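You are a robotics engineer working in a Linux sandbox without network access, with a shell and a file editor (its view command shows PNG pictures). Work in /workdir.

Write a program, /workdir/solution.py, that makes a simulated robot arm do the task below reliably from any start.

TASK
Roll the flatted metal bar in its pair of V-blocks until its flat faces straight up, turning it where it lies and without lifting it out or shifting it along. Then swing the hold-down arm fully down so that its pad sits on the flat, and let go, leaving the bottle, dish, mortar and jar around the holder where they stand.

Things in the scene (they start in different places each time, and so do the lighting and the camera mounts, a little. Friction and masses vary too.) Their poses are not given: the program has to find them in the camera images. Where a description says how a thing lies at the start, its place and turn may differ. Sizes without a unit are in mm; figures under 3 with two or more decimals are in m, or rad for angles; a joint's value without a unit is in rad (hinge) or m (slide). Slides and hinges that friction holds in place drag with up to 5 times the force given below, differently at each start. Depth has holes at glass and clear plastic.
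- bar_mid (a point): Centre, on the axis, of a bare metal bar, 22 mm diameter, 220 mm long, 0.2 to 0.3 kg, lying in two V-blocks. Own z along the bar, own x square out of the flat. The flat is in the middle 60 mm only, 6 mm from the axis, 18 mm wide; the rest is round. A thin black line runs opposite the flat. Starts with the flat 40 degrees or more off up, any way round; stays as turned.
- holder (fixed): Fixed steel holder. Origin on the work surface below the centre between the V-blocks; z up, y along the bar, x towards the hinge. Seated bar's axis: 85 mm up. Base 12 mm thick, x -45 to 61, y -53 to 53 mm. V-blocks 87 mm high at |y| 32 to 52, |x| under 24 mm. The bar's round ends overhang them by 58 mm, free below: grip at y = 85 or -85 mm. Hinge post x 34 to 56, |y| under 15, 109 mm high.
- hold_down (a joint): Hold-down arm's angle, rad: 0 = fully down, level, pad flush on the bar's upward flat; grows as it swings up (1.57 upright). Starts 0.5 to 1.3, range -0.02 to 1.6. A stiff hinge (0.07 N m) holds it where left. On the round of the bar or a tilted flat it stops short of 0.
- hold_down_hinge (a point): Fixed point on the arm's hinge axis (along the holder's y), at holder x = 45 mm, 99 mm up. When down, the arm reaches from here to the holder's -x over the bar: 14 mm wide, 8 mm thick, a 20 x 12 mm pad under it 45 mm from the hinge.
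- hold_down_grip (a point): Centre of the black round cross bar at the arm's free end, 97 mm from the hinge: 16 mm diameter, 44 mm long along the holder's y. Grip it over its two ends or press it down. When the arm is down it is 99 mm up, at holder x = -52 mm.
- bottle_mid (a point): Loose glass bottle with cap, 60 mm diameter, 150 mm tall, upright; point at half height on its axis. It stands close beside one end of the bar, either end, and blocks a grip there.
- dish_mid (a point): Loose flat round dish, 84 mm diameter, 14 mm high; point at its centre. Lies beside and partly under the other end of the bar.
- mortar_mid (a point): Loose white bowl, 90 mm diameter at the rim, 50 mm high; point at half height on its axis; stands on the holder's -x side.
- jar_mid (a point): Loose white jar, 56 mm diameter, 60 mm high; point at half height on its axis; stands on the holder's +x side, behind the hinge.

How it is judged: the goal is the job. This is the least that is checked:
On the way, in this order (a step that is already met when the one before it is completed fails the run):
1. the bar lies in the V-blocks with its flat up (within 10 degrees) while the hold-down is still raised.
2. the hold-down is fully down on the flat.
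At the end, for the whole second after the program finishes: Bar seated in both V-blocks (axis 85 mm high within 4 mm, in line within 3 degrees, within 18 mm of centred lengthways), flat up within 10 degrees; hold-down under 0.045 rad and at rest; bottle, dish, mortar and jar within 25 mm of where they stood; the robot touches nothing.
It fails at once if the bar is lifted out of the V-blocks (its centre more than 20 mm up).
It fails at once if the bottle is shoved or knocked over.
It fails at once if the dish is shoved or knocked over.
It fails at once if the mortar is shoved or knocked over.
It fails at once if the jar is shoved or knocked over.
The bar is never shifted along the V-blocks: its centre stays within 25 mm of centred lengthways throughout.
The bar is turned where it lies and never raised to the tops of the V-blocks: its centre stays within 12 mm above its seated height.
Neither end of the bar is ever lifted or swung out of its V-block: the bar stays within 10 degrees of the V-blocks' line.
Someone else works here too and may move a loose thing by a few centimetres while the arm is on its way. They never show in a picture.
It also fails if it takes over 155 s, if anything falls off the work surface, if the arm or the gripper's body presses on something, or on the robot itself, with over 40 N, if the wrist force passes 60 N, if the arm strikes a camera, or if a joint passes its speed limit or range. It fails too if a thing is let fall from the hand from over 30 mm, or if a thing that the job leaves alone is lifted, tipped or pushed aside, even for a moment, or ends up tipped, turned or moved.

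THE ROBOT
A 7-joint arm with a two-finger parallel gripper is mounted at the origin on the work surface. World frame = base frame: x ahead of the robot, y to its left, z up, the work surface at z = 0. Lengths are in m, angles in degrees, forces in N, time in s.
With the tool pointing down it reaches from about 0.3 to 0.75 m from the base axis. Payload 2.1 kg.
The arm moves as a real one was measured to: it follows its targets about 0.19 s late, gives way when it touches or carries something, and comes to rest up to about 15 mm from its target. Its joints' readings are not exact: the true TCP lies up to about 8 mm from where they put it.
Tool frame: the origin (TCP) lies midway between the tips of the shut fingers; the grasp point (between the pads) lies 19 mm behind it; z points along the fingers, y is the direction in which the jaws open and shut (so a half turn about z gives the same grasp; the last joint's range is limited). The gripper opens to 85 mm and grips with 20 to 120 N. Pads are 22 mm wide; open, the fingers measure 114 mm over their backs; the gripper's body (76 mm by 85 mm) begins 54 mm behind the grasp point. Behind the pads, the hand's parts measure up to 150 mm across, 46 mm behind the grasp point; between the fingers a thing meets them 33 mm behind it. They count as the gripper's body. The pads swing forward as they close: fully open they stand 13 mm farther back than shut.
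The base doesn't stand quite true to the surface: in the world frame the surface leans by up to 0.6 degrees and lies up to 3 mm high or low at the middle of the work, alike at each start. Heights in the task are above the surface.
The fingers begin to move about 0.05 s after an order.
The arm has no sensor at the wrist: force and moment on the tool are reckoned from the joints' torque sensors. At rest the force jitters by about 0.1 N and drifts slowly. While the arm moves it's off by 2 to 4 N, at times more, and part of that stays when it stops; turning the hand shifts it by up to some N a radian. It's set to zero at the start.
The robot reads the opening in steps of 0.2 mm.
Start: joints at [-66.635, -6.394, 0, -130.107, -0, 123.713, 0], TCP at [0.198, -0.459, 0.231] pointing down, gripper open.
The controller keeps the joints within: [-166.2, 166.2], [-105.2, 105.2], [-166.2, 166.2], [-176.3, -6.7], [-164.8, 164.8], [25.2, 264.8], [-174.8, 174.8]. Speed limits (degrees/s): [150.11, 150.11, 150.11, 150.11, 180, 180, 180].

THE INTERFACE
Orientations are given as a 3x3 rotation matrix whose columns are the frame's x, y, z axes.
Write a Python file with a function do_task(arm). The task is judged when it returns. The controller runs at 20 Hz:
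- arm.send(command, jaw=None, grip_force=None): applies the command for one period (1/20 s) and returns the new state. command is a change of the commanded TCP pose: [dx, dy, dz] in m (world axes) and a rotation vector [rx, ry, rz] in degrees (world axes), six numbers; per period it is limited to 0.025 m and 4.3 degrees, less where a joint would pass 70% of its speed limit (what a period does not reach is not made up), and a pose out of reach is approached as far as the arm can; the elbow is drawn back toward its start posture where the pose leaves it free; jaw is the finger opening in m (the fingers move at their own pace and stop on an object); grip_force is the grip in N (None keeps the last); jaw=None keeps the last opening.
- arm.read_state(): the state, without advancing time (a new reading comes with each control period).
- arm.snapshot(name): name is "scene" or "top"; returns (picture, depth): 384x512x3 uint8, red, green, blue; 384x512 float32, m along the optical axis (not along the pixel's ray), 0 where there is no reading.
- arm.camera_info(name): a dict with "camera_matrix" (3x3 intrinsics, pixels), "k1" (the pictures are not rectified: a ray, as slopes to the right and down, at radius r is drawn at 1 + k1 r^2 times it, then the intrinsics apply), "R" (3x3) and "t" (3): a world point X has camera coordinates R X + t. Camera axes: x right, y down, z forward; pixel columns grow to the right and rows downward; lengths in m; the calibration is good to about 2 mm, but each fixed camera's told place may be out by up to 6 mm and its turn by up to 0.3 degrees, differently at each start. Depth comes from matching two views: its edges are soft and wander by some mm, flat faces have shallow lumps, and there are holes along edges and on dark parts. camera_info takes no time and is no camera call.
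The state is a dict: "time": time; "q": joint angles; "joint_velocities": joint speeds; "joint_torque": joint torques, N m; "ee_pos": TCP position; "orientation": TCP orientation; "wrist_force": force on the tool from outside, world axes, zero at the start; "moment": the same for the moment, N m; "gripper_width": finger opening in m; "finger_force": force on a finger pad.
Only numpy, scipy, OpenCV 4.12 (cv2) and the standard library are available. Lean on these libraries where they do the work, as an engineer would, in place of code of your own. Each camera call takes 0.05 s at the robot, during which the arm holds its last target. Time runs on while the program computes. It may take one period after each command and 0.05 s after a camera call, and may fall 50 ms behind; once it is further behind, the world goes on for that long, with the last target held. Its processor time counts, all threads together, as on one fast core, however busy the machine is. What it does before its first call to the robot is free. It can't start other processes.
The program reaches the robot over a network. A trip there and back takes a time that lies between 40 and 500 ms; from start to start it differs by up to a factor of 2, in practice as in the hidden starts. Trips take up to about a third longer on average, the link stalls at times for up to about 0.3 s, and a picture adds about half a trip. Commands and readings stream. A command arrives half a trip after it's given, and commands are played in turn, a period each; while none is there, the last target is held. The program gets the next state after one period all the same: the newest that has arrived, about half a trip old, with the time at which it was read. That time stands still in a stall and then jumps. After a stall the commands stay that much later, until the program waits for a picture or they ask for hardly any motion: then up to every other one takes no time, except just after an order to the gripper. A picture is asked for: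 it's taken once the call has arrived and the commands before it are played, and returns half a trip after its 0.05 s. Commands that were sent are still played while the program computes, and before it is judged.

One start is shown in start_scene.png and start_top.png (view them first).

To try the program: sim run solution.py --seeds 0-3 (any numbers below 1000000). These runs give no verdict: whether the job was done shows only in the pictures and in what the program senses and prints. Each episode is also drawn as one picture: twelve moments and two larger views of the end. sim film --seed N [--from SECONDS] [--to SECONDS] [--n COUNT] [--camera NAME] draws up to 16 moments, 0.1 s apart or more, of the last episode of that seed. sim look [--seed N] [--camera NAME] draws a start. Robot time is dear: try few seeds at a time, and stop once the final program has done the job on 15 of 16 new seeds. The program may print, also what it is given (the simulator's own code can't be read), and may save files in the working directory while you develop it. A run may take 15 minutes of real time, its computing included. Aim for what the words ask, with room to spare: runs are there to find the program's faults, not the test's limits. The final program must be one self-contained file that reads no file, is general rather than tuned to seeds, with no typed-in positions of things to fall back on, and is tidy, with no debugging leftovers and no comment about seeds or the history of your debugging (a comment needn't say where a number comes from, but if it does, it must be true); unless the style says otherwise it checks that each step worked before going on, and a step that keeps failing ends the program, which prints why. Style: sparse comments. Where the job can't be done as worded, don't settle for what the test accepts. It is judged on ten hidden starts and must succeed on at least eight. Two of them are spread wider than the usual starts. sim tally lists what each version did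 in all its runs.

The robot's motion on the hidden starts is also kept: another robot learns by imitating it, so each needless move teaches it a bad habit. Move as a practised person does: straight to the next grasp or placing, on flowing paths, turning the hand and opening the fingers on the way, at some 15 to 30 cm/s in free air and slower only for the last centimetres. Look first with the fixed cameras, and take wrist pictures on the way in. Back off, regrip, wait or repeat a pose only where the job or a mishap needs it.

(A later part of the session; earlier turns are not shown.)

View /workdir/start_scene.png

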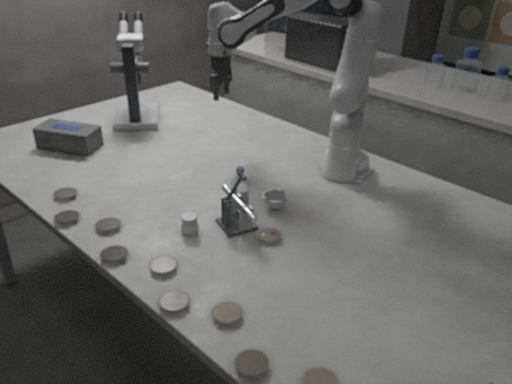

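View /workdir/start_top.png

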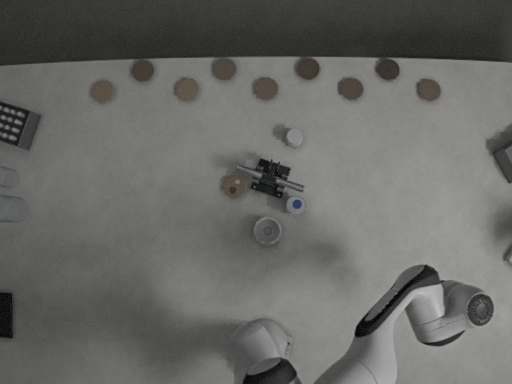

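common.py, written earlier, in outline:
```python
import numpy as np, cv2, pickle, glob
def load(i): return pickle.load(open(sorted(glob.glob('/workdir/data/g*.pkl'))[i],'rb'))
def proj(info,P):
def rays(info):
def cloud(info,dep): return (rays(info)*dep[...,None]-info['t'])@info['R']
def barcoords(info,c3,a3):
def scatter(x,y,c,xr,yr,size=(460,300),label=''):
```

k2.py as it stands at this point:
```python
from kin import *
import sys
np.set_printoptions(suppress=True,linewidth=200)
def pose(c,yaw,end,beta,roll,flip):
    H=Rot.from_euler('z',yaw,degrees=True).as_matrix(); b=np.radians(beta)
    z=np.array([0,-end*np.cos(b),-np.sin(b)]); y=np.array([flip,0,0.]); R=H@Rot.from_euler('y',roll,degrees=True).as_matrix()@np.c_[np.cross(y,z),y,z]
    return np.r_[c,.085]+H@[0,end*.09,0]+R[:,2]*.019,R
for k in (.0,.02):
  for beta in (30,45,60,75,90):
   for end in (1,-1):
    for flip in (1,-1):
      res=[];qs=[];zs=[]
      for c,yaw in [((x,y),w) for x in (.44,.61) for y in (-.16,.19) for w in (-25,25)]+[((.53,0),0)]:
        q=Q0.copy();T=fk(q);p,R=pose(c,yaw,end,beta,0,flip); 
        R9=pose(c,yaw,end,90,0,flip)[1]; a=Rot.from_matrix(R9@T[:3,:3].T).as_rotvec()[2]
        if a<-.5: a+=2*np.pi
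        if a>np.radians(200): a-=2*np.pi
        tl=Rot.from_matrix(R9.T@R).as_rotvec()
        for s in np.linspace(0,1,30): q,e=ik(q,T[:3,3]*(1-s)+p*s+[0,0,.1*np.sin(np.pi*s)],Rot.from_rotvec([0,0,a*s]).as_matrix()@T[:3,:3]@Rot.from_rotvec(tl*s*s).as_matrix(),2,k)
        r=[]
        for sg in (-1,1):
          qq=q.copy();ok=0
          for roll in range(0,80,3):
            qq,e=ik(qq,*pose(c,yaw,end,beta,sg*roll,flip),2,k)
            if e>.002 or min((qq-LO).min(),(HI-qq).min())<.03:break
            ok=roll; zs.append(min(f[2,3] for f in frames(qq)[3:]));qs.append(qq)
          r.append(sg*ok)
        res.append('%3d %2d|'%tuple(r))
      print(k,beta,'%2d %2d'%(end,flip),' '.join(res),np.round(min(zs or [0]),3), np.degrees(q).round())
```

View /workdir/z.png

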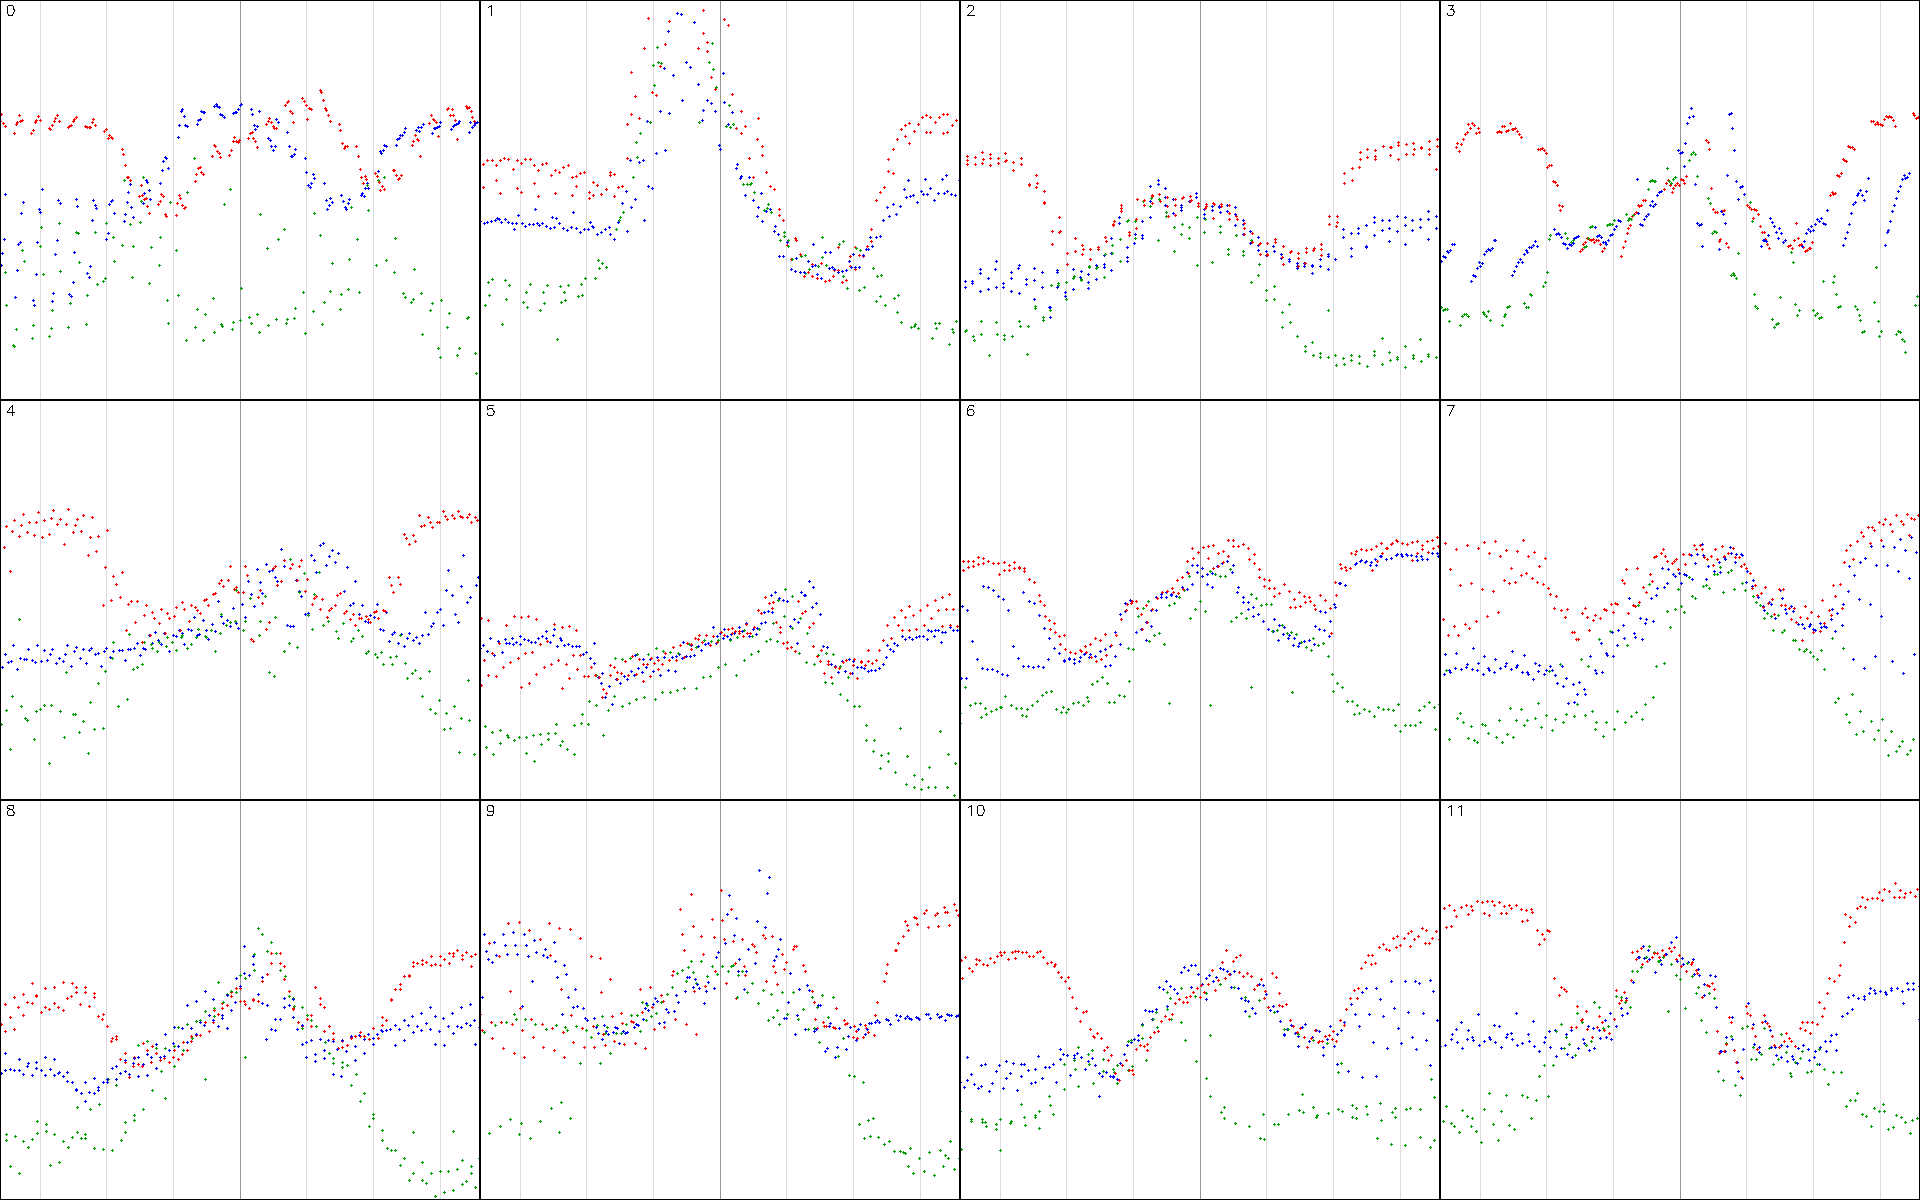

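```bash
cd /workdir; cat > per.py <<'E'
import cv2
import numpy as np
from scipy import ndimage, optimize
from scipy.spatial.transform import Rotation as Rot

BAR_Z, BAR_R = 0.085, 0.011
UP = np.array([0.0, 0.0, 1.0])

class Failure(Exception): pass

class Camera:
    def __init__(self, info):
        self.K, self.k1 = np.array(info["camera_matrix"]), info["k1"]
        self.R, self.t = np.array(info["R"]), np.array(info["t"])
        self.origin = -self.R.T @ self.t
        pixels = np.mgrid[:384, :512][::-1].reshape(2, -1).T.astype(float)
        slopes = cv2.undistortPoints(pixels[:, None], self.K, np.array([self.k1, 0, 0, 0]))
        self.rays = np.dstack([slopes.reshape(384, 512, 2), np.ones((384, 512))]) @ self.R

    def cloud(self, depth):
        return self.origin + self.rays * depth[..., None]

    def project(self, points):
        p = points @ self.R.T + self.t
        s = p[..., :2] / p[..., 2:]
        return s * (1 + self.k1 * (s * s).sum(-1, keepdims=True)) * self.K.diagonal()[:2] + self.K[:2, 2]

def find_holder(cam, picture, depth):
    cloud = cam.cloud(depth)
    area = (depth > 0) & (abs(cloud[..., 0] - 0.53) < 0.27) & (abs(cloud[..., 1]) < 0.42)
    flat = cloud[area & (abs(cloud[..., 2]) < 0.018)][::5]
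    plane = np.linalg.lstsq(np.c_[flat[:, :2], np.ones(len(flat))], flat[:, 2], rcond=None)[0]
    height = cloud[..., 2] - cloud[..., :2] @ plane[:2] - plane[2]
    labels, count = ndimage.label(area & (height > 0.075) & (height < 0.105))
    band = cloud[(labels > 0) & (np.bincount(labels.ravel())[labels] > 25)][:, :2]
    rng = np.random.default_rng(0)
    a, b = band[rng.integers(len(band), size=(2, 600))]
    span = np.linalg.norm(b - a, axis=1)
    a, b = a[(span > 0.14) & (span < 0.22)], b[(span > 0.14) & (span < 0.22)]
    best = max(zip(a, b), key=lambda e: ((abs((band - e[0]) @ [e[0][1] - e[1][1], e[1][0] - e[0][0]]) < 0.011 * np.linalg.norm(e[1] - e[0])) & (np.linalg.norm(band - (e[0] + e[1]) / 2, axis=1) < 0.13)).sum())
    centre, along = (best[0] + best[1]) / 2, (best[1] - best[0]) / np.linalg.norm(best[1] - best[0])
    for _ in range(4):
        s, t = (band - centre) @ along, (band - centre) @ [along[1], -along[0]]
        near = (abs(t) < 0.018) & (abs(s) < 0.15)
        mid = np.percentile(s[near], [1, 99]).mean()
        ends = band[near & (abs(s - mid) > 0.06)]
        new = np.linalg.svd(ends - ends.mean(0), full_matrices=False)[2][0]
        centre = ends.mean(0) + new * ((centre + mid * along - ends.mean(0)) @ new)
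        along = new
    frame = np.array([[along[1], along[0], 0], [-along[0], along[1], 0], [0, 0, 1]])
    local = np.dstack([(cloud[..., :2] - centre) @ frame[:2, :2], height])[area]
    post = (abs(local[:, 1]) < 0.02) & (abs(abs(local[:, 0]) - 0.048) < 0.012) & (local[:, 2] > 0.06) & (local[:, 2] < 0.125)
    dark = picture.mean(2)
    side = []
    for sg in (1, -1):
        g = np.array([[sg * 0.054, y, 0.012] for y in np.r_[-0.046:-0.024:0.003, 0.025:0.047:0.003]]) @ frame.T + np.r_[centre, 0]
        side.append(np.median(ndimage.map_coordinates(dark, cam.project(g).T[::-1], order=1)))
    if side[1] < side[0]:
        frame[:, :2] *= -1
    origin = np.r_[centre, centre @ plane[:2] + plane[2]]
    local = (cloud - origin) @ frame
    L = local[area]
    r = np.hypot(L[:, 0] - 0.045, L[:, 2] - 0.099)
    knob = (abs(L[:, 1]) < 0.022) & (r > 0.075) & (r < 0.115) & (L[:, 2] > 0.125)
    q = np.median(np.arctan2(L[knob, 2] - 0.099, 0.045 - L[knob, 0]))
    rgb = picture.astype(float)
    cap = area & (rgb[..., 2] > 1.25 * rgb[..., 0] + 5) & (height > 0.12) & (height < 0.175) & (np.hypot(local[..., 0], local[..., 1]) < 0.22)
    return origin, frame, q, np.median(local[cap], axis=0), side
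E
cat > t1.py <<'E'
from common import *; from per import *
for i in range(12):
    d=load(i); cam=Camera(d['top_info']); o,F,q,b,side=find_holder(cam,*d['top'][0]); print(i,o.round(4),np.degrees(np.arctan2(F[1,0],F[0,0])).round(1),q.round(2),b.round(3),np.round(side))
E
python3 t1.py
cat > exp_body.py <<'E'
import pickle
def grip_pose(o,F,end,beta,roll,back=0,off=np.zeros(3)):
    b=np.radians(beta); z=np.array([0,-end*np.cos(b),-np.sin(b)]); y=np.array([end,0,0.])
    R=F@Rot.from_euler('y',roll,degrees=True).as_matrix()@np.c_[np.cross(y,z),y,z]
    return o+off+F@[0,end*.09,BAR_Z]+R[:,2]*(.019-back),R
class Arm:
    def __init__(s,arm):
        s.arm=arm; s.st=arm.read_state(); s.p=s.st['ee_pos'].copy(); s.R=s.st['orientation'].copy(); s.log=[]; s.pics=[]; s.tag=''
    def step(s,p=None,R=None,jaw=None,force=None):
        p=s.p if p is None else p; R=s.R if R is None else R
        s.st=s.arm.send(np.r_[p-s.p,Rot.from_matrix(R@s.R.T).as_rotvec(degrees=True)],jaw,force); s.p,s.R=p,R
        s.log.append(dict(s.st,p=p,R=R,tag=s.tag,jaw=jaw))
    def run(s,f,T,jaw=None):
        n=int(T*20)
        for i in range(1,n+1):
            u=i/n; s.step(*f(u*u*(3-2*u)),jaw)
    def wait(s,T):
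        for _ in range(int(T*20)): s.step()
    def snap(s,*names):
        for n in names:
            im=s.arm.snapshot(n); s.pics.append(dict(cam=n,im=im[0],dep=im[1],tag=s.tag,st=s.arm.read_state(),k=len(s.log)))
def do_task(arm):
    A=Arm(arm); cam=Camera(arm.camera_info('top')); A.tag='start'; A.snap('top','scene')
    o,F,q,b,_=find_holder(cam,A.pics[0]['im'],A.pics[0]['dep']); end=-int(np.sign(b[1])); beta=50
    off=np.zeros(3)
    G=lambda roll,back=0: grip_pose(o,F,end,beta,roll,back,off)
    try:
        p0,R0=A.p,A.R; p1,R1=G(0,.1); R9=grip_pose(o,F,end,90,0)[1]; a=Rot.from_matrix(R9@R0.T).as_rotvec()[2]
        if a<-.5:a+=2*np.pi
        Rz=Rot.from_rotvec([0,0,a]).as_matrix(); tl=Rot.from_matrix((Rz@R0).T@R1).as_rotvec()
        A.tag='fly'
        A.run(lambda u:(p0*(1-u)+p1*u+UP*.1*np.sin(np.pi*u**1.5),Rot.from_rotvec([0,0,a*u]).as_matrix()@R0@Rot.from_rotvec(tl*u*u).as_matrix()),4.5,.06)
        A.tag='hover';A.wait(1.2); off+=G(0,.1)[0]-A.st['ee_pos']; print('off',off); p1=A.p
        A.tag='in';A.run(lambda u:(p1*(1-u)+G(0)[0]*u,R1),1.5); A.wait(1.2)
        for _ in range(2):
            e=G(0)[0]-off-A.st['ee_pos']; print('err',e,Rot.from_matrix(R1@A.st['orientation'].T).as_rotvec(degrees=True)); off+=e; A.step(*G(0)); A.wait(1.2)
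        A.tag='open';A.snap('top','scene')
        A.tag='close'
        for w in np.arange(.06,.012,-.001): A.step(jaw=w,force=60)
        A.step(jaw=0);A.wait(1.5); A.tag='held';A.snap('top','scene')
        last=0
        for roll in [-15,-30,-45,-60,-45,-30,-15,0,15,30,45,30,15,0]:
            A.tag='roll%d'%roll; A.run(lambda u:G(last+(roll-last)*u),.8); A.wait(.6); A.snap('top','scene'); last=roll
        for d in [(.003,0,0),(-.003,0,0),(-.003,0,0),(.003,0,0),(0,0,-.003),(0,0,-.003),(0,0,.006)]:
            A.tag='push'; A.step(A.p+F@d); A.wait(1.3)
        A.tag='release';A.step(jaw=.06);A.wait(1.5);A.snap('top','scene')
    finally:
        pickle.dump(dict(log=A.log,pics=A.pics,o=o,F=F,end=end,top_info=arm.camera_info('top'),scene_info=arm.camera_info('scene')),open('/workdir/data/e1_%d.pkl'%int(o[0]*1000),'wb'))
E
cat per.py exp_body.py > exp.py; sim run exp.py --seeds 4-4; ls data
```

```text
0 [ 0.4817 -0.      0.0048] -26.0 1.06 [-0.049 -0.109  0.152] [91. 45.]
1 [0.5747 0.1927 0.0026] 23.1 1.3 [-0.053  0.104  0.15 ] [ 39. 115.]
2 [0.5776 0.0342 0.0049] -20.8 0.58 [-0.051 -0.105  0.15 ] [87. 26.]
3 [0.547  0.0308 0.0048] 3.8 1.09 [-0.053  0.104  0.149] [132.  39.]
4 [ 0.5832 -0.0596 -0.0014] -20.8 0.71 [-0.048  0.102  0.147] [128.  43.]
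5 [ 0.5807  0.0701 -0.0031] -10.8 0.53 [-0.053 -0.109  0.151] [20. 74.]
6 [ 0.5336  0.0461 -0.0016] -6.3 0.87 [-0.056 -0.103  0.153] [50. 84.]
7 [ 0.4439  0.0279 -0.0021] -13.9 0.94 [-0.052  0.103  0.148] [103.  35.]
8 [0.4465 0.0814 0.0053] 14.1 0.85 [-0.055  0.102  0.15 ] [ 21. 110.]
9 [5.878e-01 1.800e-02 4.000e-04] 13.2 0.59 [-0.051 -0.105  0.15 ] [ 27. 131.]
10 [ 0.5104 -0.1623 -0.0011] -18.6 1.05 [-0.052  0.106  0.147] [98. 42.]
11 [ 0.6006 -0.0683  0.0009] -24.1 0.61 [-0.05   0.103  0.15 ] [146.  35.]
seed 4: ran (70.53 s, 0.12 s of it while the program computed)
  peaks (forces smoothed over 0.04 s; joint_speed as a share of its limit): {'wrist_N': 23.64, 'joint_speed': 0.69}
  printed:
    off [ 0.03233018  0.01585652 -0.05643373]
    err [ 0.00159079  0.00052547 -0.00276175] [ -0.14602524 -18.25446742  53.22849883]
    err [ 1.28186002e-03  1.86031456e-05 -1.70384713e-03] [ -0.22305821 -18.1696934   53.2018198 ]
seed 4 drawn, picture: /workdir/pics/film_13_4.png
1 run
e1_583.pkl
g00_15076.pkl
g01_30044.pkl
g02_37086.pkl
g03_43704.pkl
g04_49840.pkl
g05_56660.pkl
g06_63808.pkl
g07_70992.pkl
g08_78302.pkl
g09_85007.pkl
g10_92412.pkl
g11_99046.pkl
```

View /workdir/pics/film_13_4.png

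```bash
cd /workdir; cat > l1.py <<'E'
import pickle,sys,numpy as np
from scipy.spatial.transform import Rotation as Rot
np.set_printoptions(suppress=True,linewidth=220,precision=1)
d=pickle.load(open(sys.argv[1],'rb')); F=d['F']
for k,s in list(enumerate(d['log']))[int(sys.argv[2]):int(sys.argv[3]):int(sys.argv[4])]:
    print(k,s['tag'],'%.2f'%s['time'],s['q'],'e',(s['ee_pos']-s['p'])@F*1e3,Rot.from_matrix(s['orientation']@s['R'].T).as_rotvec(degrees=True)@F,'F',s['wrist_force']@F,'w%.1f %.0f'%(s['gripper_width']*1e3,s['finger_force']))
E
python3 l1.py data/e1_583.pkl 0 220 4
```

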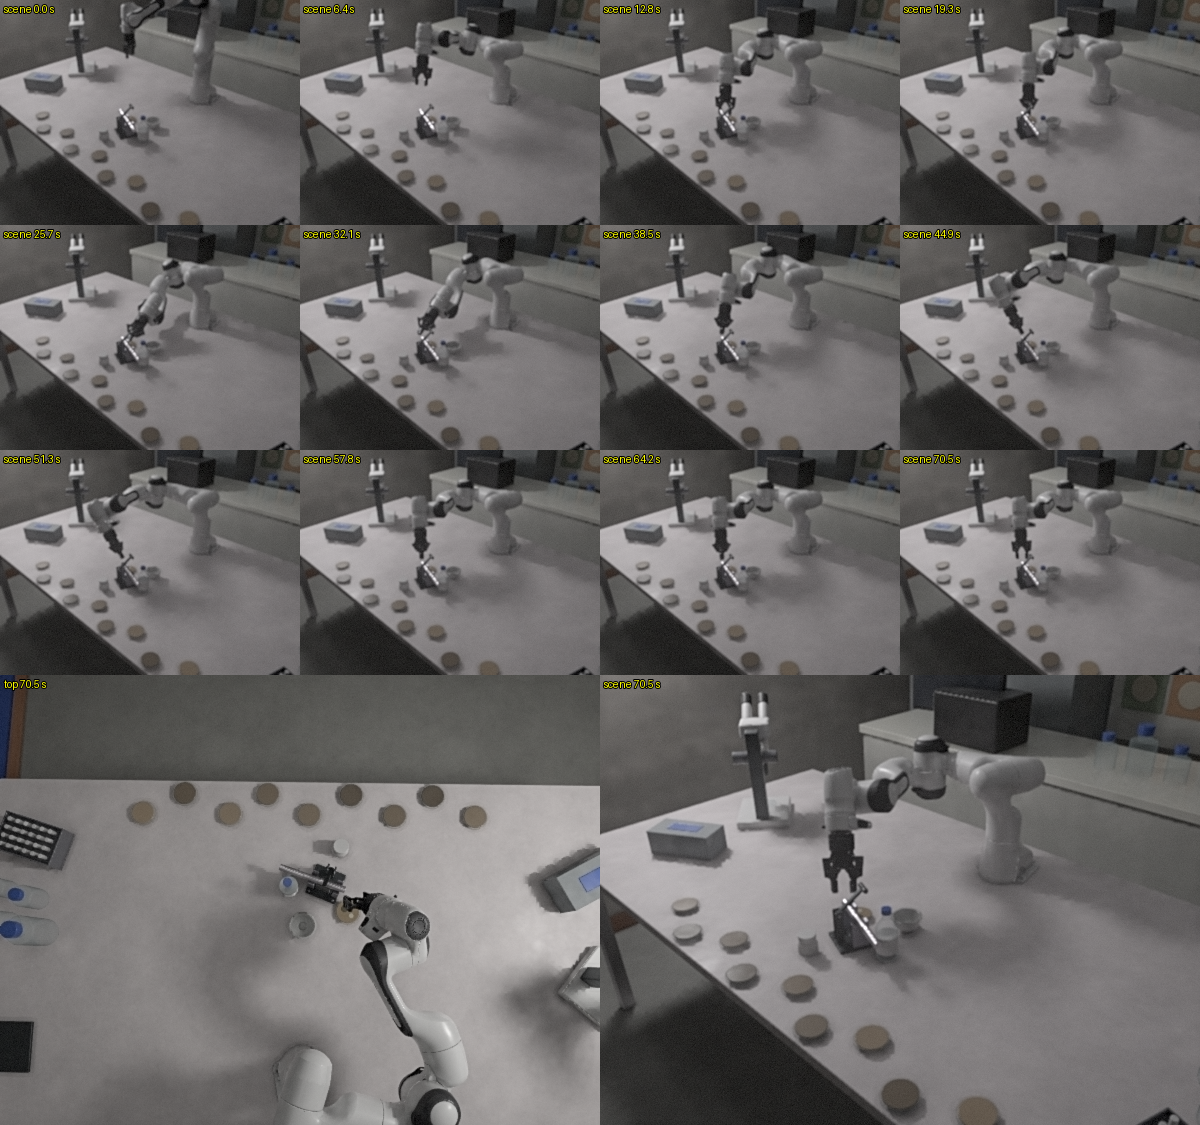

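```text
0 fly 1.13 [ -66.6   -6.4   -0.  -130.1    0.   123.7    0. ] e [-0.1 -0.1  0. ] [-0.  -0.  -0.1] F [0.1 0.1 0. ] w85.3 0
4 fly 1.32 [ -66.6   -6.4   -0.  -130.1   -0.   123.7    0. ] e [-2.  -3.3  0.5] [-0.  -0.  -2.8] F [ 0.   0.1 -0. ] w85.3 0
8 fly 1.52 [ -66.6   -6.4    0.  -130.1    0.   123.7    0. ] e [ -6.1 -10.3   0.9] [-0.  -0.  -8.8] F [0.1 0.1 0. ] w85.3 0
12 fly 1.74 [ -66.6   -6.4    0.  -130.1    0.   123.7   -0. ] e [-12.4 -20.8   0.6] [ -0.1  -0.1 -17.9] F [ 0.1 -0.  -0.3] w60.9 0
16 fly 1.93 [ -66.5   -6.4    0.1 -130.2    0.   123.7   -1.9] e [-19.2 -32.7  -1.4] [ -0.2  -0.3 -27.4] F [-0.5 -0.5  0.1] w60.0 0
20 fly 2.14 [ -65.8   -6.4    0.4 -130.3   -0.   123.7   -7. ] e [-23.8 -42.3  -5.9] [ -0.2  -0.5 -35.4] F [-0.5 -0.5  0.1] w60.0 0
24 fly 2.34 [ -64.7   -6.4    0.7 -130.5   -0.   123.7  -14.1] e [-27.2 -51.4 -12.2] [ -0.1  -1.1 -42.8] F [ 0.4 -0.4  1.4] w60.0 0
28 fly 2.54 [ -63.2   -6.4    1.  -130.5    0.   123.7  -23.7] e [-29.  -59.8 -19.4] [  0.3  -2.  -49.1] F [ 0.6  0.2 -0.9] w60.0 0
32 fly 2.73 [ -61.3   -6.7    1.4 -130.6   -0.   123.4  -34.6] e [-30.7 -66.4 -25.6] [  1.5  -3.  -54.9] F [ 1.1 -0.2  0.2] w60.0 0
36 fly 2.93 [ -59.1   -7.4    2.  -130.6   -0.1  122.5  -47.4] e [-32.6 -69.  -29.8] [  3.5  -3.5 -59.3] F [ 3.5 -0.2 -0.8] w60.0 0
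40 fly 3.14 [ -56.4   -8.3    2.7 -130.6   -1.   121.5  -61.1] e [-34.7 -69.9 -31.3] [  5.6  -3.1 -62.3] F [3.9 0.6 0.8] w60.0 0
44 fly 3.33 [ -53.9   -9.2    3.5 -130.6   -2.2  120.9  -72.9] e [-37.6 -72.9 -30.3] [  7.8  -1.8 -67.6] F [6.9 1.6 2.1] w60.0 0
48 fly 3.54 [ -50.6  -10.3    4.5 -130.6   -3.7  120.7  -86.5] e [-36.9 -71.5 -22.9] [  9.4   0.7 -69.9] F [ 6.1  2.4 -0. ] w60.0 0
52 fly 3.73 [ -47.6  -11.4    5.3 -130.6   -5.   120.7  -98.5] e [-38.1 -71.9 -10.7] [ 10.3   4.6 -74.1] F [6.4 3.4 0.3] w60.0 0
56 fly 3.94 [ -44.2  -12.7    5.7 -131.2   -6.1  122.1 -111.8] e [-37.  -69.4   6.4] [  9.6   8.8 -76.4] F [5.6 4.3 0.6] w60.0 0
60 fly 3.97 [ -43.8  -12.8    5.7 -131.4   -6.1  122.5 -113.5] e [-48.2 -88.5  20.9] [ 10.2  13.8 -92.9] F [5.8 4.4 0.2] w60.0 0
64 fly 4.34 [ -37.9  -15.4    4.9 -136.3   -6.3  131.6 -138.8] e [-34.6 -65.7  37.5] [  4.4  14.8 -79.3] F [5.5 6.4 0.1] w60.0 0
68 fly 4.52 [ -36.5  -15.9    4.1 -137.8   -6.3  133.8 -144.2] e [-43.9 -78.1  54.9] [  1.1  18.3 -88.9] F [4.1 6.2 0.4] w60.0 0
72 fly 4.74 [ -32.5  -16.1    1.  -140.5   -2.8  140.  -160.5] e [-40.9 -76.5  69. ] [ -2.5  19.2 -87.3] F [3.8 7.7 2.3] w60.0 0
76 fly 4.93 [ -20.6  -16.2  -10.4 -142.5   -2.1  144.3 -171. ] e [-42.1 -76.3  80.2] [ -5.5  19.8 -87.8] F [1.9 8.3 0.9] w60.0 0
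80 fly 5.12 [  -1.8  -17.7  -29.3 -142.7   -8.6  146.1 -173.2] e [-41.5 -83.9  95.7] [ -8.4  19.5 -90.1] F [ 0.5  8.2 -1.1] w60.0 0
84 fly 5.34 [  20.2  -23.6  -51.6 -142.6  -20.9  146.8 -173.2] e [-39.2 -86.1 104.8] [-10.4  17.5 -87.7] F [0.7 7.  0.6] w60.0 0
88 fly 5.53 [  37.9  -34.5  -69.3 -140.8  -37.1  144.4 -173.2] e [-31.4 -83.6 101.5] [-11.2  14.7 -80.3] F [0.9 6.8 1.9] w60.0 0
92 hover 5.74 [  49.9  -50.2  -78.8 -137.6  -54.3  132.7 -173.3] e [-35.1 -79.4  72.9] [-15.3  14.  -70. ] F [1.3 6.3 0.8] w60.0 0
96 hover 5.94 [  56.8  -65.   -79.6 -134.6  -67.5  117.4 -173.3] e [-37.4 -77.6  56.9] [-20.8  12.3 -62.9] F [-0.7  6.   0.7] w60.0 0
100 hover 6.12 [  62.4  -78.1  -76.5 -132.4  -77.   103.2 -173.5] e [-32.6 -74.6  60.5] [-24.1   9.9 -59. ] F [-0.4  5.8 -1.2] w60.0 0
104 hover 6.34 [  65.6  -92.   -75.4 -131.   -79.1   98.7 -173.5] e [-26.2 -43.4  61. ] [-15.1  14.2 -56.2] F [0.7 3.7 1.4] w60.0 0
108 hover 6.54 [  65.6 -101.2  -75.4 -130.7  -80.2   97.3 -173.9] e [-24.9 -31.2  57. ] [ -8.3  17.5 -55. ] F [-0.2  4.   1.2] w60.0 0
112 hover 6.74 [  65.6 -103.9  -75.4 -130.7  -80.5   97.  -174.1] e [-24.6 -26.6  56.4] [ -6.1  18.4 -54.5] F [1.2 3.9 1.2] w60.0 0
116 in 6.93 [  65.6 -104.1  -75.3 -130.7  -80.5   97.  -174.1] e [-25.3 -28.8  60.3] [ -6.   18.4 -54.5] F [1.5 4.3 1.2] w60.0 0
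120 in 7.14 [  65.6 -104.1  -75.3 -130.7  -80.5   97.  -174.1] e [-27.9 -38.8  75.1] [ -6.   18.4 -54.5] F [1.5 4.3 1.2] w60.0 0
124 in 7.34 [  65.6 -104.1  -75.3 -130.7  -80.5   97.  -174.1] e [-32.  -53.9  97.3] [ -6.   18.4 -54.5] F [1.5 4.3 1.2] w60.0 0
128 in 7.54 [  65.8 -104.1  -75.4 -130.7  -80.9   97.  -174.1] e [-36.1 -70.8 121.8] [ -6.2  18.2 -54.5] F [0.8 4.4 1.5] w60.0 0
132 in 7.73 [  66.3 -104.1  -77.1 -130.9  -82.3   97.5 -174.1] e [-39.9 -82.6 133.2] [ -7.2  18.2 -54.1] F [0.4 5.4 1. ] w60.0 0
136 in 7.94 [  67.2 -104.1  -80.6 -131.2  -85.    99.9 -173.9] e [-39.6 -82.5 129.8] [ -7.6  18.  -53.4] F [-0.3  6.5  1.4] w60.0 0
140 in 8.14 [  68.4 -104.2  -84.3 -131.4  -87.9  102.8 -173. ] e [-37.6 -74.8 118.4] [ -7.6  18.  -53.2] F [0.2 5.5 0.6] w60.0 0
144 in 8.33 [  69.6 -104.   -88.3 -131.4  -89.9  107.3 -172. ] e [-34.1 -54.3  99.2] [ -6.1  18.4 -52.8] F [-1.   6.   1.4] w60.0 0
148 in 8.53 [  70.8 -102.   -92.3 -131.4  -90.8  112.8 -170.9] e [-32.4 -34.3  78.1] [ -5.   18.8 -52.5] F [0.3 5.5 0.2] w60.0 0
152 in 8.74 [  72.1  -98.4  -95.2 -130.9  -90.9  117.7 -169.9] e [-29.3 -25.9  64.3] [ -4.9  18.5 -52.7] F [-0.2  3.8  0.8] w60.0 0
156 in 8.94 [  73.   -95.5  -96.5 -130.7  -90.9  120.3 -169.2] e [-26.8 -25.4  58.8] [ -5.7  17.7 -53.1] F [0.1 4.3 1.4] w60.0 0
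160 in 9.14 [  73.2  -94.4  -96.6 -130.7  -90.8  120.7 -169. ] e [-26.  -27.4  59.2] [ -6.2  17.2 -53.2] F [-0.5  6.2  1.1] w60.0 0
164 in 9.32 [  73.3  -94.2  -96.6 -130.7  -90.8  120.8 -168.9] e [-25.9 -27.4  59.2] [ -6.3  17.1 -53.2] F [-0.8  5.9  1.5] w60.0 0
168 in 9.54 [  73.3  -94.2  -96.6 -130.7  -90.8  120.8 -168.9] e [-27.2 -28.4  61.9] [ -6.3  17.1 -53.2] F [-0.9  5.9  1.6] w60.0 0
172 in 9.74 [  73.3  -94.2  -96.6 -130.7  -90.8  120.8 -168.9] e [-27.2 -28.4  61.9] [ -6.3  17.1 -53.2] F [-0.8  5.8  1.6] w60.0 0
176 in 9.94 [  73.3  -94.2  -96.6 -130.7  -90.8  120.8 -168.9] e [-27.2 -28.4  62. ] [ -6.3  17.1 -53.2] F [-0.8  5.8  1.6] w60.0 0
180 in 10.14 [  73.3  -94.   -96.8 -130.7  -90.7  121.2 -168.9] e [-27.1 -27.9  61.1] [ -6.2  17.1 -53.2] F [-1.8  4.8  3.1] w60.0 1
184 in 10.34 [  73.4  -93.6  -97.  -130.7  -90.5  121.7 -168.9] e [-27.1 -27.8  60.8] [ -6.1  17.2 -53.2] F [-1.9  5.1  3.1] w60.0 1
188 in 10.53 [  73.4  -93.4  -97.  -130.7  -90.5  121.7 -168.9] e [-27.1 -27.8  60.9] [ -6.2  17.1 -53.2] F [-2.1  5.   3.4] w60.0 1
192 in 10.73 [  73.4  -93.4  -97.  -130.7  -90.5  121.7 -168.9] e [-27.1 -27.8  60.9] [ -6.2  17.1 -53.2] F [-2.1  5.1  3.3] w60.0 1
196 in 10.93 [  73.4  -93.4  -97.  -130.7  -90.5  121.7 -168.9] e [-28.3 -28.3  62.6] [ -6.2  17.1 -53.2] F [-2.1  5.1  3.3] w60.0 1
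200 in 11.13 [  73.4  -93.4  -97.  -130.7  -90.5  121.7 -168.9] e [-28.3 -28.3  62.6] [ -6.2  17.1 -53.2] F [-2.2  5.1  3.4] w60.0 1
204 in 11.34 [  73.4  -93.4  -97.1 -130.7  -90.5  121.8 -168.9] e [-28.4 -28.1  62.2] [ -6.2  17.1 -53.2] F [-1.8  5.   3.5] w60.0 1
208 in 11.54 [  73.5  -93.4  -97.2 -130.6  -90.5  121.9 -168.9] e [-28.3 -27.9  61.1] [ -6.2  17.2 -53.2] F [-2.2  5.1  3.6] w60.0 1
212 in 11.74 [  73.5  -93.4  -97.2 -130.6  -90.5  121.9 -168.9] e [-28.3 -27.9  61. ] [ -6.2  17.2 -53.2] F [-2.2  5.2  3.7] w60.0 1
216 in 11.93 [  73.5  -93.4  -97.2 -130.6  -90.5  121.9 -168.9] e [-28.3 -27.9  61. ] [ -6.2  17.2 -53.2] F [-2.2  5.2  3.8] w60.0 1
```

```bash
cd /workdir; sed -i 's/if a<-.5:a+=/if a<-1.8:a+=/' exp_body.py; sed -i 's/if a<-.5: a+=2\*np.pi/if a<-1.8: a+=2*np.pi/; /np.radians(200)/d; s/for k in (.0,.02)/for k in (.02,)/' k2.py; python3 k2.py; cat per.py exp_body.py > exp.py; sim run exp.py --seeds 4-4;  python3 l1.py data/e1_583.pkl 0 215 6;python3 l1.py data/e1_583.pkl 215 300 2
```

```text
0.02 30  1  1 -78 78| -78 78| -78 18| -78 78| -78 15| -78 78|   0  0| -78 51| -78 78| 0.112 [   4.   43.   31. -103.  -64.   85.  -25.]
0.02 30  1 -1 -66 78| -78 78| -48 18| -63 78| -30 15| -78 78|   0  0| -51 51| -60 78| 0.059 [ -94.  -68.  116. -108.    6.  115.  112.]
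0.02 30 -1  1 -15 78| -30 30| -78 78| -21 78| -30 63|   0  0| -15 78| -45 18| -24 78| 0.106 [ -35.   38.    6. -105.   46.   99. -146.]
0.02 30 -1 -1 -78 78| -78 30| -78 78| -78 78| -78 63|   0  0| -78 78| -78 18| -78 78| 0.112 [ -49.   40.   22. -106.   38.  105.   39.]
0.02 45  1  1 -78 78| -66 78| -78 39| -78 78| -78 21| -72 78|   0  0| -78 42| -78 66| 0.123 [  -5.   34.   34. -111.  -58.  100.  -29.]
0.02 45  1 -1 -72 78| -30 78| -60 36| -72 78| -27 21| -24 78|   0  0| -66 42| -69 66| 0.123 [ -97.  -54.  117. -116.    8.  124.  109.]
0.02 45 -1  1 -18 78| -24 45| -12 78| -21 78| -30 48|   0  0| -18 78| -48 21| -24 66| 0.123 [ -34.   29.    9. -113.   39.  114. -141.]
0.02 45 -1 -1 -78 78| -78 45| -78 78| -78 78| -78 48|   0  0| -78 78| -78 21| -78 66| 0.123 [ -46.   31.   23. -114.   33.  117.   44.]
0.02 60  1  1 -78 75| -33 78| -78 54| -78 78| -78 24| -45 78|   0  0| -78 39| -78 60| 0.132 [ -13.   27.   35. -118.  -50.  117.  -37.]
0.02 60  1 -1 -18 75| -21 78| -66 51| -75 78| -27 24| -27 78|   0  0| -78 39| -75 60| 0.056 [-103.  -41.  121. -122.    9.  133.  105.]
0.02 60 -1  1 -21 78| -21 57| -15 78| -21 75| -78 42| -45  3| -66 78| -75 24| -27 60| 0.086 [ -33.   23.   14. -121.   29.  128. -131.]
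0.02 60 -1 -1 -78 78| -78 57| -30 78| -78 75| -78 42| -78  3| -66 78| -78 24| -78 60| 0.118 [ -43.   24.   25. -121.   24.  130.   53.]
0.02 75  1  1 -78 72| -18 78| -78 69| -78 72| -78 30| -24 69| -78 15| -78 36| -78 57| 0.138 [ -18.   21.   33. -125.  -36.  133.  -49.]
0.02 75  1 -1 -21 72| -27 78| -69 69| -78 72| -30 30| -24 69| -21 15| -30 36| -24 57| 0.077 [ -32.   26.   47. -124.  -45.  128.  136.]
0.02 75 -1  1 -21 78| -21 72| -15 78| -24 72| -78 39| -57 18| -78 72| -78 27| -78 57| 0.055 [ -34.   19.   20. -126.   13.  139. -115.]
0.02 75 -1 -1 -78 78| -78 72| -15 78| -33 72| -78 39| -78 18| -72 72| -78 27| -36 57| 0.079 [ -41.   19.   26. -127.    9.  140.   68.]
0.02 90  1  1 -78 78| -15 78| -78 78| -57 75| -78 33| -78 57| -78 30| -30 36| -63 60| 0.062 [ -20.   18.   29. -130.  -15.  144.  -70.]
0.02 90  1 -1 -21 78| -78 78| -72 78| -24 75| -78 33| -78 57| -21 30| -78 36| -24 60| 0.054 [ -32.   21.   41. -129.  -22.  143.  115.]
0.02 90 -1  1 -60 78| -21 78| -78 78| -66 72| -78 39| -75 33| -78 57| -78 30| -69 60| 0.054 [ -33.   17.   23. -130.  -11.  145.  -92.]
0.02 90 -1 -1 -63 78| -78 78| -78 78| -75 72| -75 39| -78 33| -21 57| -78 30| -72 60| 0.068 [ -38.   18.   28. -130.  -14.  144.   90.]
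seed 4: ran (70.5 s, 0.09 s of it while the program computed)
  peaks (forces smoothed over 0.04 s; joint_speed as a share of its limit): {'wrist_N': 3.83, 'joint_speed': 0.29}
  printed:
    off [ 0.00935199 -0.00094845  0.00135412]
    err [-0.00413424  0.002353   -0.0012367 ] [ 0.01023905 -1.37651903 -0.12645914]
    err [-0.00282944  0.00014805  0.00082203] [ 0.01671696 -1.37950226 -0.21096633]
seed 4 drawn, picture: /workdir/pics/film_14_4.png
1 run
0 fly 1.13 [ -66.6   -6.4   -0.  -130.1    0.   123.7    0. ] e [-0.1 -0.1  0. ] [-0. -0.  0.] F [0.1 0.1 0. ] w85.3 0
6 fly 1.43 [ -66.6   -6.4    0.  -130.1   -0.   123.7    0. ] e [-3.8 -6.3  0.8] [-0.  -0.   0.8] F [0.1 0.2 0. ] w85.3 0
12 fly 1.74 [ -66.6   -6.4   -0.  -130.1    0.   123.7   -0. ] e [-12.4 -20.8   0.6] [-0.1 -0.1  2.5] F [ 0.1  0.  -0.3] w60.9 0
18 fly 2.04 [ -66.6   -6.4    0.4 -130.2    0.   123.7    0.6] e [-23.1 -39.   -3.4] [-0.3 -0.2  4.9] F [-0.3 -0.6  0. ] w60.0 0
24 fly 2.34 [ -65.8   -6.4    1.5 -130.5   -0.   123.7    4. ] e [-29.  -53.2 -12.2] [-1.  -0.5  6.6] F [-1.2  0.2  1.1] w60.0 0
30 fly 2.64 [ -64.4   -6.5    3.  -130.5    0.   123.6    9.2] e [-32.1 -66.  -22.8] [-2.4 -1.2  8. ] F [-0.8  0.7  0.4] w60.0 0
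36 fly 2.93 [ -62.7   -7.3    4.6 -130.5    0.5  122.    15.4] e [-38.2 -73.2 -30.7] [-4.  -1.9  9.1] F [-0.1  0.6 -0.4] w60.0 0
42 fly 3.22 [ -60.6   -8.1    6.2 -129.7    1.6  119.3   22. ] e [-45.  -77.8 -33.1] [-5.8 -2.7 10. ] F [0.6 1.  0.2] w60.0 0
48 fly 3.54 [ -58.    -8.1    7.8 -127.     3.6  114.8   29.8] e [-46.7 -76.2 -21.6] [-7.7 -3.2  9.9] F [ 0.3  1.  -0.2] w60.0 0
54 fly 3.84 [ -55.5   -7.4    8.8 -123.8    6.3  110.6   36.9] e [-49.3 -74.8  -0.8] [-9.7 -3.5  9.7] F [-1.4  1.5  1. ] w60.0 0
60 fly 3.97 [ -54.4   -6.5    9.1 -122.3    7.6  109.2   39.7] e [-60.5 -93.3  21. ] [-13.3  -4.2  11.8] F [-0.8  0.8  0.1] w60.0 0
66 fly 4.43 [ -51.1   -1.9    9.5 -117.9   12.9  106.5   47.6] e [-47.8 -74.7  44.6] [-12.7  -2.9   9.6] F [-0.1  2.2  0.2] w60.0 0
72 fly 4.74 [ -50.     0.3    9.5 -116.9   16.4  106.3   50.4] e [-50.8 -78.6  68.2] [-13.9  -2.6   9.5] F [-0.4  1.6  1.8] w60.0 0
78 fly 5.03 [ -48.2    4.     9.5 -116.3   21.5  106.9   53.1] e [-47.7 -63.7  74.3] [-12.4  -1.1   8.6] F [-0.8  2.6  0.1] w60.0 0
84 fly 5.34 [ -46.9    8.7    9.7 -116.3   27.2  109.8   53.9] e [-36.9 -47.3  61. ] [-9.6 -0.4  6.6] F [-0.6  1.3  0.2] w60.0 0
90 hover 5.63 [ -46.2   13.    10.2 -116.3   32.2  112.7   53.9] e [-24.6 -28.6  36.7] [-6.   0.3  4. ] F [-0.8  2.3 -0.7] w60.0 0
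96 hover 5.94 [ -46.    16.6   11.  -116.3   36.2  115.1   53.9] e [-15.  -11.6  12.2] [-2.7  1.2  1.3] F [-1.8  1.2  0.4] w60.0 0
102 hover 6.24 [ -46.    18.5   11.4 -116.3   38.2  116.3   53.4] e [-10.9  -3.5  -0.7] [-1.   1.5  0.2] F [-0.   2.   0.3] w60.0 0
108 hover 6.54 [ -46.    18.8   11.5 -116.1   38.5  116.4   53.3] e [-9.5 -2.6 -1.7] [-0.7  1.4  0. ] F [-0.5  0.8  0.9] w60.0 0
114 in 6.83 [ -46.    18.8   11.5 -116.1   38.5  116.4   53.3] e [-9.1 -2.6 -1.1] [-0.7  1.4  0.1] F [-0.1  0.9  0.8] w60.0 0
120 in 7.14 [ -46.    18.8   11.5 -116.1   38.5  116.4   53.3] e [-10.3 -11.3   9.1] [-0.7  1.3  0.1] F [0.2 0.7 0.7] w60.0 0
126 in 7.44 [ -46.    18.8   11.6 -116.1   38.5  116.5   53.3] e [-12.3 -28.3  28.6] [-0.8  1.3  0.1] F [-0.   0.5  0.6] w60.0 0
132 in 7.73 [ -45.9   19.7   12.4 -116.1   38.9  117.8   53.3] e [-11.5 -40.6  43.3] [-0.6  1.2  0. ] F [-0.3  1.2 -0.5] w60.0 0
138 in 8.03 [ -44.7   22.    13.4 -116.2   39.8  120.8   53.2] e [ -8.8 -38.1  41.2] [-0.5  1.2  0.1] F [-0.3  3.3 -0.4] w60.0 0
144 in 8.33 [ -43.4   24.4   14.4 -116.6   41.   124.1   52.9] e [ -6.8 -23.2  24.5] [-0.5  1.2  0.1] F [-1.4  3.   0.5] w60.0 0
150 in 8.64 [ -42.3   26.5   15.2 -116.6   41.8  126.8   52.6] e [-4.9 -7.5  6.3] [-0.4  1.3  0.2] F [ 0.8  0.8 -0.1] w60.0 0
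156 in 8.94 [ -42.    27.3   15.5 -116.6   42.   127.7   52.5] e [-4.7 -3.  -0.1] [-0.4  1.3  0.2] F [0.2 0.1 0.1] w60.0 0
162 in 9.24 [ -42.1   27.3   15.5 -116.6   42.   127.8   52.5] e [-4.5 -3.2 -0.1] [-0.5  1.3  0.1] F [0.3 0.6 0.4] w60.0 0
168 in 9.54 [ -42.1   27.3   15.5 -116.6   42.   127.8   52.5] e [ 0.3 -3.9  1.1] [-0.5  1.3  0.1] F [0.  0.3 0.5] w60.0 0
174 in 9.84 [ -42.    27.3   15.6 -116.6   42.   127.8   52.5] e [ 0.5 -3.6  1.2] [-0.5  1.3  0.1] F [0.5 0.3 0.2] w60.0 0
180 in 10.14 [ -42.    27.3   15.6 -116.8   42.1  128.    52.3] e [-0.5 -2.9  0.2] [-0.5  1.3  0.2] F [0.5 0.6 0.5] w60.0 0
186 in 10.44 [ -42.1   27.3   15.7 -117.    42.2  128.1   52.2] e [-1.8 -2.4 -1. ] [-0.5  1.3  0.2] F [0.2 0.7 0.7] w60.0 0
192 in 10.73 [ -42.1   27.3   15.7 -117.    42.2  128.1   52.2] e [-1.7 -2.3 -0.9] [-0.5  1.3  0.2] F [0.1 0.8 0.7] w60.0 0
198 in 11.03 [ -42.    27.3   15.7 -117.    42.2  128.2   52.2] e [ 1.1 -1.3 -1.7] [-0.5  1.3  0.2] F [-0.   0.9  0.7] w60.0 0
204 in 11.34 [ -42.1   27.3   15.7 -117.1   42.2  128.2   52.2] e [ 0.6 -1.2 -2.1] [-0.5  1.3  0.2] F [-0.1  1.   1.1] w60.0 0
210 in 11.64 [ -42.1   27.3   15.7 -117.2   42.2  128.2   52.1] e [-0.5 -1.5 -2.9] [-0.5  1.3  0.3] F [-0.1  1.8  0.7] w60.0 0
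215 in 11.87 [ -42.1   27.3   15.7 -117.2   42.2  128.2   52.1] e [-0.5 -1.5 -3. ] [-0.5  1.3  0.3] F [-0.   1.9  0.8] w60.0 0
217 in 11.99 [ -42.1   27.3   15.7 -117.2   42.2  128.2   52.1] e [-0.5 -1.5 -2.9] [-0.5  1.3  0.3] F [-0.1  1.9  0.8] w60.0 0
219 close 13.38 [ -42.1   27.3   15.7 -117.2   42.2  128.2   52.1] e [-0.5 -1.6 -2.9] [-0.5  1.3  0.2] F [-0.1  2.1  0.8] w60.0 0
221 close 13.50 [ -42.1   27.3   15.7 -117.2   42.2  128.2   52.1] e [-0.5 -1.5 -3. ] [-0.5  1.3  0.2] F [-0.1  2.   0.7] w60.0 0
223 close 13.59 [ -42.1   27.3   15.7 -117.2   42.2  128.2   52.1] e [-0.5 -1.6 -3. ] [-0.5  1.3  0.2] F [-0.1  2.1  0.8] w60.0 0
225 close 13.70 [ -42.1   27.3   15.7 -117.2   42.2  128.2   52.1] e [-0.5 -1.6 -2.9] [-0.5  1.3  0.2] F [-0.1  2.1  0.8] w60.0 0
227 close 13.78 [ -42.1   27.3   15.7 -117.2   42.2  128.2   52.1] e [-0.5 -1.6 -2.9] [-0.5  1.3  0.2] F [-0.1  2.1  0.8] w60.0 0
229 close 13.88 [ -42.1   27.3   15.7 -117.2   42.2  128.2   52.1] e [-0.5 -1.5 -2.9] [-0.5  1.3  0.2] F [-0.   2.1  0.9] w58.1 0
231 close 14.00 [ -42.1   27.3   15.7 -117.2   42.2  128.2   52.1] e [-0.5 -1.5 -3. ] [-0.5  1.3  0.2] F [0.  2.2 0.8] w56.1 0
233 close 14.10 [ -42.1   27.3   15.7 -117.2   42.2  128.2   52.1] e [-0.5 -1.6 -2.9] [-0.5  1.3  0.2] F [0.  2.1 0.9] w54.0 0
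235 close 14.20 [ -42.1   27.3   15.7 -117.2   42.2  128.2   52.1] e [-0.5 -1.5 -2.9] [-0.5  1.3  0.2] F [0.  2.  0.9] w52.2 0
237 close 14.28 [ -42.1   27.3   15.7 -117.2   42.2  128.2   52.1] e [-0.5 -1.5 -2.9] [-0.5  1.3  0.2] F [0.  2.1 0.8] w50.3 0
239 close 14.40 [ -42.1   27.3   15.7 -117.2   42.2  128.2   52.1] e [-0.5 -1.5 -2.9] [-0.5  1.3  0.2] F [-0.   2.2  0.9] w48.1 0
241 close 14.49 [ -42.1   27.3   15.7 -117.2   42.2  128.2   52.1] e [-0.5 -1.5 -2.9] [-0.5  1.3  0.2] F [-0.1  2.2  0.8] w46.2 0
243 close 14.60 [ -42.1   27.3   15.7 -117.2   42.2  128.2   52.1] e [-0.5 -1.6 -2.9] [-0.5  1.3  0.2] F [0.  2.2 0.9] w44.1 0
245 close 14.70 [ -42.1   27.3   15.7 -117.2   42.2  128.2   52.1] e [-0.5 -1.5 -2.9] [-0.5  1.3  0.2] F [0.  2.2 0.9] w42.1 0
247 close 14.79 [ -42.1   27.3   15.7 -117.2   42.2  128.2   52.1] e [-0.4 -1.5 -2.9] [-0.5  1.3  0.2] F [-0.   2.2  0.8] w40.2 0
249 close 14.88 [ -42.1   27.3   15.7 -117.2   42.2  128.2   52.1] e [-0.5 -1.6 -2.9] [-0.5  1.3  0.2] F [0.  2.2 0.9] w38.3 0
251 close 14.99 [ -42.1   27.3   15.7 -117.2   42.2  128.2   52.1] e [-0.3 -1.6 -2.9] [-0.5  1.3  0.2] F [1.  2.6 1.2] w36.3 1
253 close 15.10 [ -42.2   27.3   15.8 -117.2   42.3  128.4   52. ] e [ 0.5 -1.7 -2.8] [-0.5  1.2  0.1] F [0.8 1.6 0.9] w34.0 1
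255 close 15.19 [ -42.2   27.3   15.8 -117.2   42.3  128.5   52. ] e [ 1.1 -1.7 -2.8] [-0.6  1.1  0. ] F [1.  1.7 0.7] w32.1 1
257 close 15.30 [ -42.2   27.3   15.9 -117.2   42.4  128.7   52. ] e [ 1.6 -1.8 -2.7] [-0.6  1.  -0. ] F [1.5 2.  0.3] w30.1 1
259 close 15.40 [ -42.2   27.3   15.9 -117.2   42.4  128.7   52. ] e [ 2.  -1.9 -2.7] [-0.6  1.  -0.1] F [1.2 1.8 0.8] w28.0 1
261 close 15.49 [ -42.2   27.3   15.9 -117.2   42.5  128.8   52. ] e [ 2.3 -2.  -2.7] [-0.6  0.9 -0.2] F [0.9 1.7 0.6] w26.2 1
263 close 15.59 [ -42.2   27.3   15.9 -117.2   42.5  128.8   52. ] e [ 2.5 -2.1 -2.6] [-0.6  0.9 -0.2] F [0.9 1.8 0.6] w24.3 1
265 close 15.69 [ -42.2   27.3   15.9 -117.2   42.5  128.8   52. ] e [ 2.6 -2.1 -2.6] [-0.6  0.9 -0.2] F [0.9 1.9 1.5] w22.2 4
267 close 15.79 [ -42.2   27.3   15.9 -117.2   42.6  128.9   52. ] e [ 3.2 -2.1 -2.3] [-0.6  0.8 -0.3] F [1.4 2.4 0.3] w21.0 44
269 close 15.89 [ -42.2   27.3   15.9 -117.2   42.6  128.9   52. ] e [ 3.2 -2.1 -2.3] [-0.6  0.8 -0.3] F [1.3 2.3 0. ] w20.7 58
271 close 16.00 [ -42.2   27.3   15.9 -117.2   42.6  128.9   52. ] e [ 3.2 -2.1 -2.3] [-0.6  0.8 -0.3] F [1.2 2.3 0.1] w20.7 58
273 close 16.09 [ -42.2   27.3   15.9 -117.2   42.6  128.9   52. ] e [ 3.2 -2.1 -2.3] [-0.6  0.8 -0.3] F [1.2 2.3 0. ] w20.7 58
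275 close 16.20 [ -42.2   27.3   15.9 -117.2   42.6  128.9   52. ] e [ 3.2 -2.1 -2.3] [-0.6  0.8 -0.3] F [ 1.1  2.2 -0. ] w20.7 58
277 close 16.29 [ -42.2   27.3   15.9 -117.2   42.6  128.9   52. ] e [ 3.2 -2.1 -2.3] [-0.6  0.8 -0.3] F [ 1.1  2.1 -0.1] w20.7 58
279 close 16.40 [ -42.2   27.3   15.9 -117.2   42.6  128.9   52. ] e [ 3.2 -2.1 -2.3] [-0.6  0.8 -0.3] F [1.1 2.2 0.1] w20.7 58
281 close 16.50 [ -42.2   27.3   15.9 -117.2   42.6  128.9   52. ] e [ 3.2 -2.1 -2.3] [-0.6  0.8 -0.3] F [1.1 2.3 0. ] w20.7 58
283 close 16.60 [ -42.2   27.3   15.9 -117.2   42.6  128.9   52. ] e [ 3.2 -2.1 -2.3] [-0.6  0.8 -0.3] F [ 1.1  2.2 -0. ] w20.7 58
285 close 16.70 [ -42.2   27.3   15.9 -117.2   42.6  128.9   52. ] e [ 3.2 -2.1 -2.3] [-0.6  0.8 -0.3] F [1.1 2.2 0. ] w20.7 58
287 close 16.80 [ -42.2   27.3   15.9 -117.2   42.6  128.9   52. ] e [ 3.2 -2.1 -2.3] [-0.6  0.8 -0.3] F [ 1.1  2.2 -0. ] w20.7 58
289 close 16.90 [ -42.2   27.3   15.9 -117.2   42.6  128.9   52. ] e [ 3.2 -2.1 -2.3] [-0.6  0.8 -0.3] F [ 1.1  2.1 -0. ] w20.7 58
291 close 16.98 [ -42.2   27.3   15.9 -117.2   42.6  128.9   52. ] e [ 3.2 -2.1 -2.3] [-0.6  0.8 -0.3] F [ 1.1  2.2 -0. ] w20.7 58
293 close 17.10 [ -42.2   27.3   15.9 -117.2   42.6  128.9   52. ] e [ 3.2 -2.1 -2.3] [-0.6  0.8 -0.3] F [ 1.1  2.1 -0.1] w20.7 58
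295 close 17.20 [ -42.2   27.3   15.9 -117.2   42.6  128.9   52. ] e [ 3.2 -2.1 -2.3] [-0.6  0.8 -0.3] F [ 1.   2.2 -0.1] w20.7 58
297 roll-15 18.63 [ -42.2   27.3   15.9 -117.2   42.6  128.9   52. ] e [ 3.2 -2.1 -2.3] [-0.6  1.  -0.3] F [1.2 2.2 0. ] w20.7 58
299 roll-15 18.73 [ -42.2   27.3   15.9 -117.2   42.6  128.9   52. ] e [ 2.9 -2.1 -2.3] [-0.6  2.2 -0.3] F [ 1.2  2.2 -0. ] w20.7 58
```

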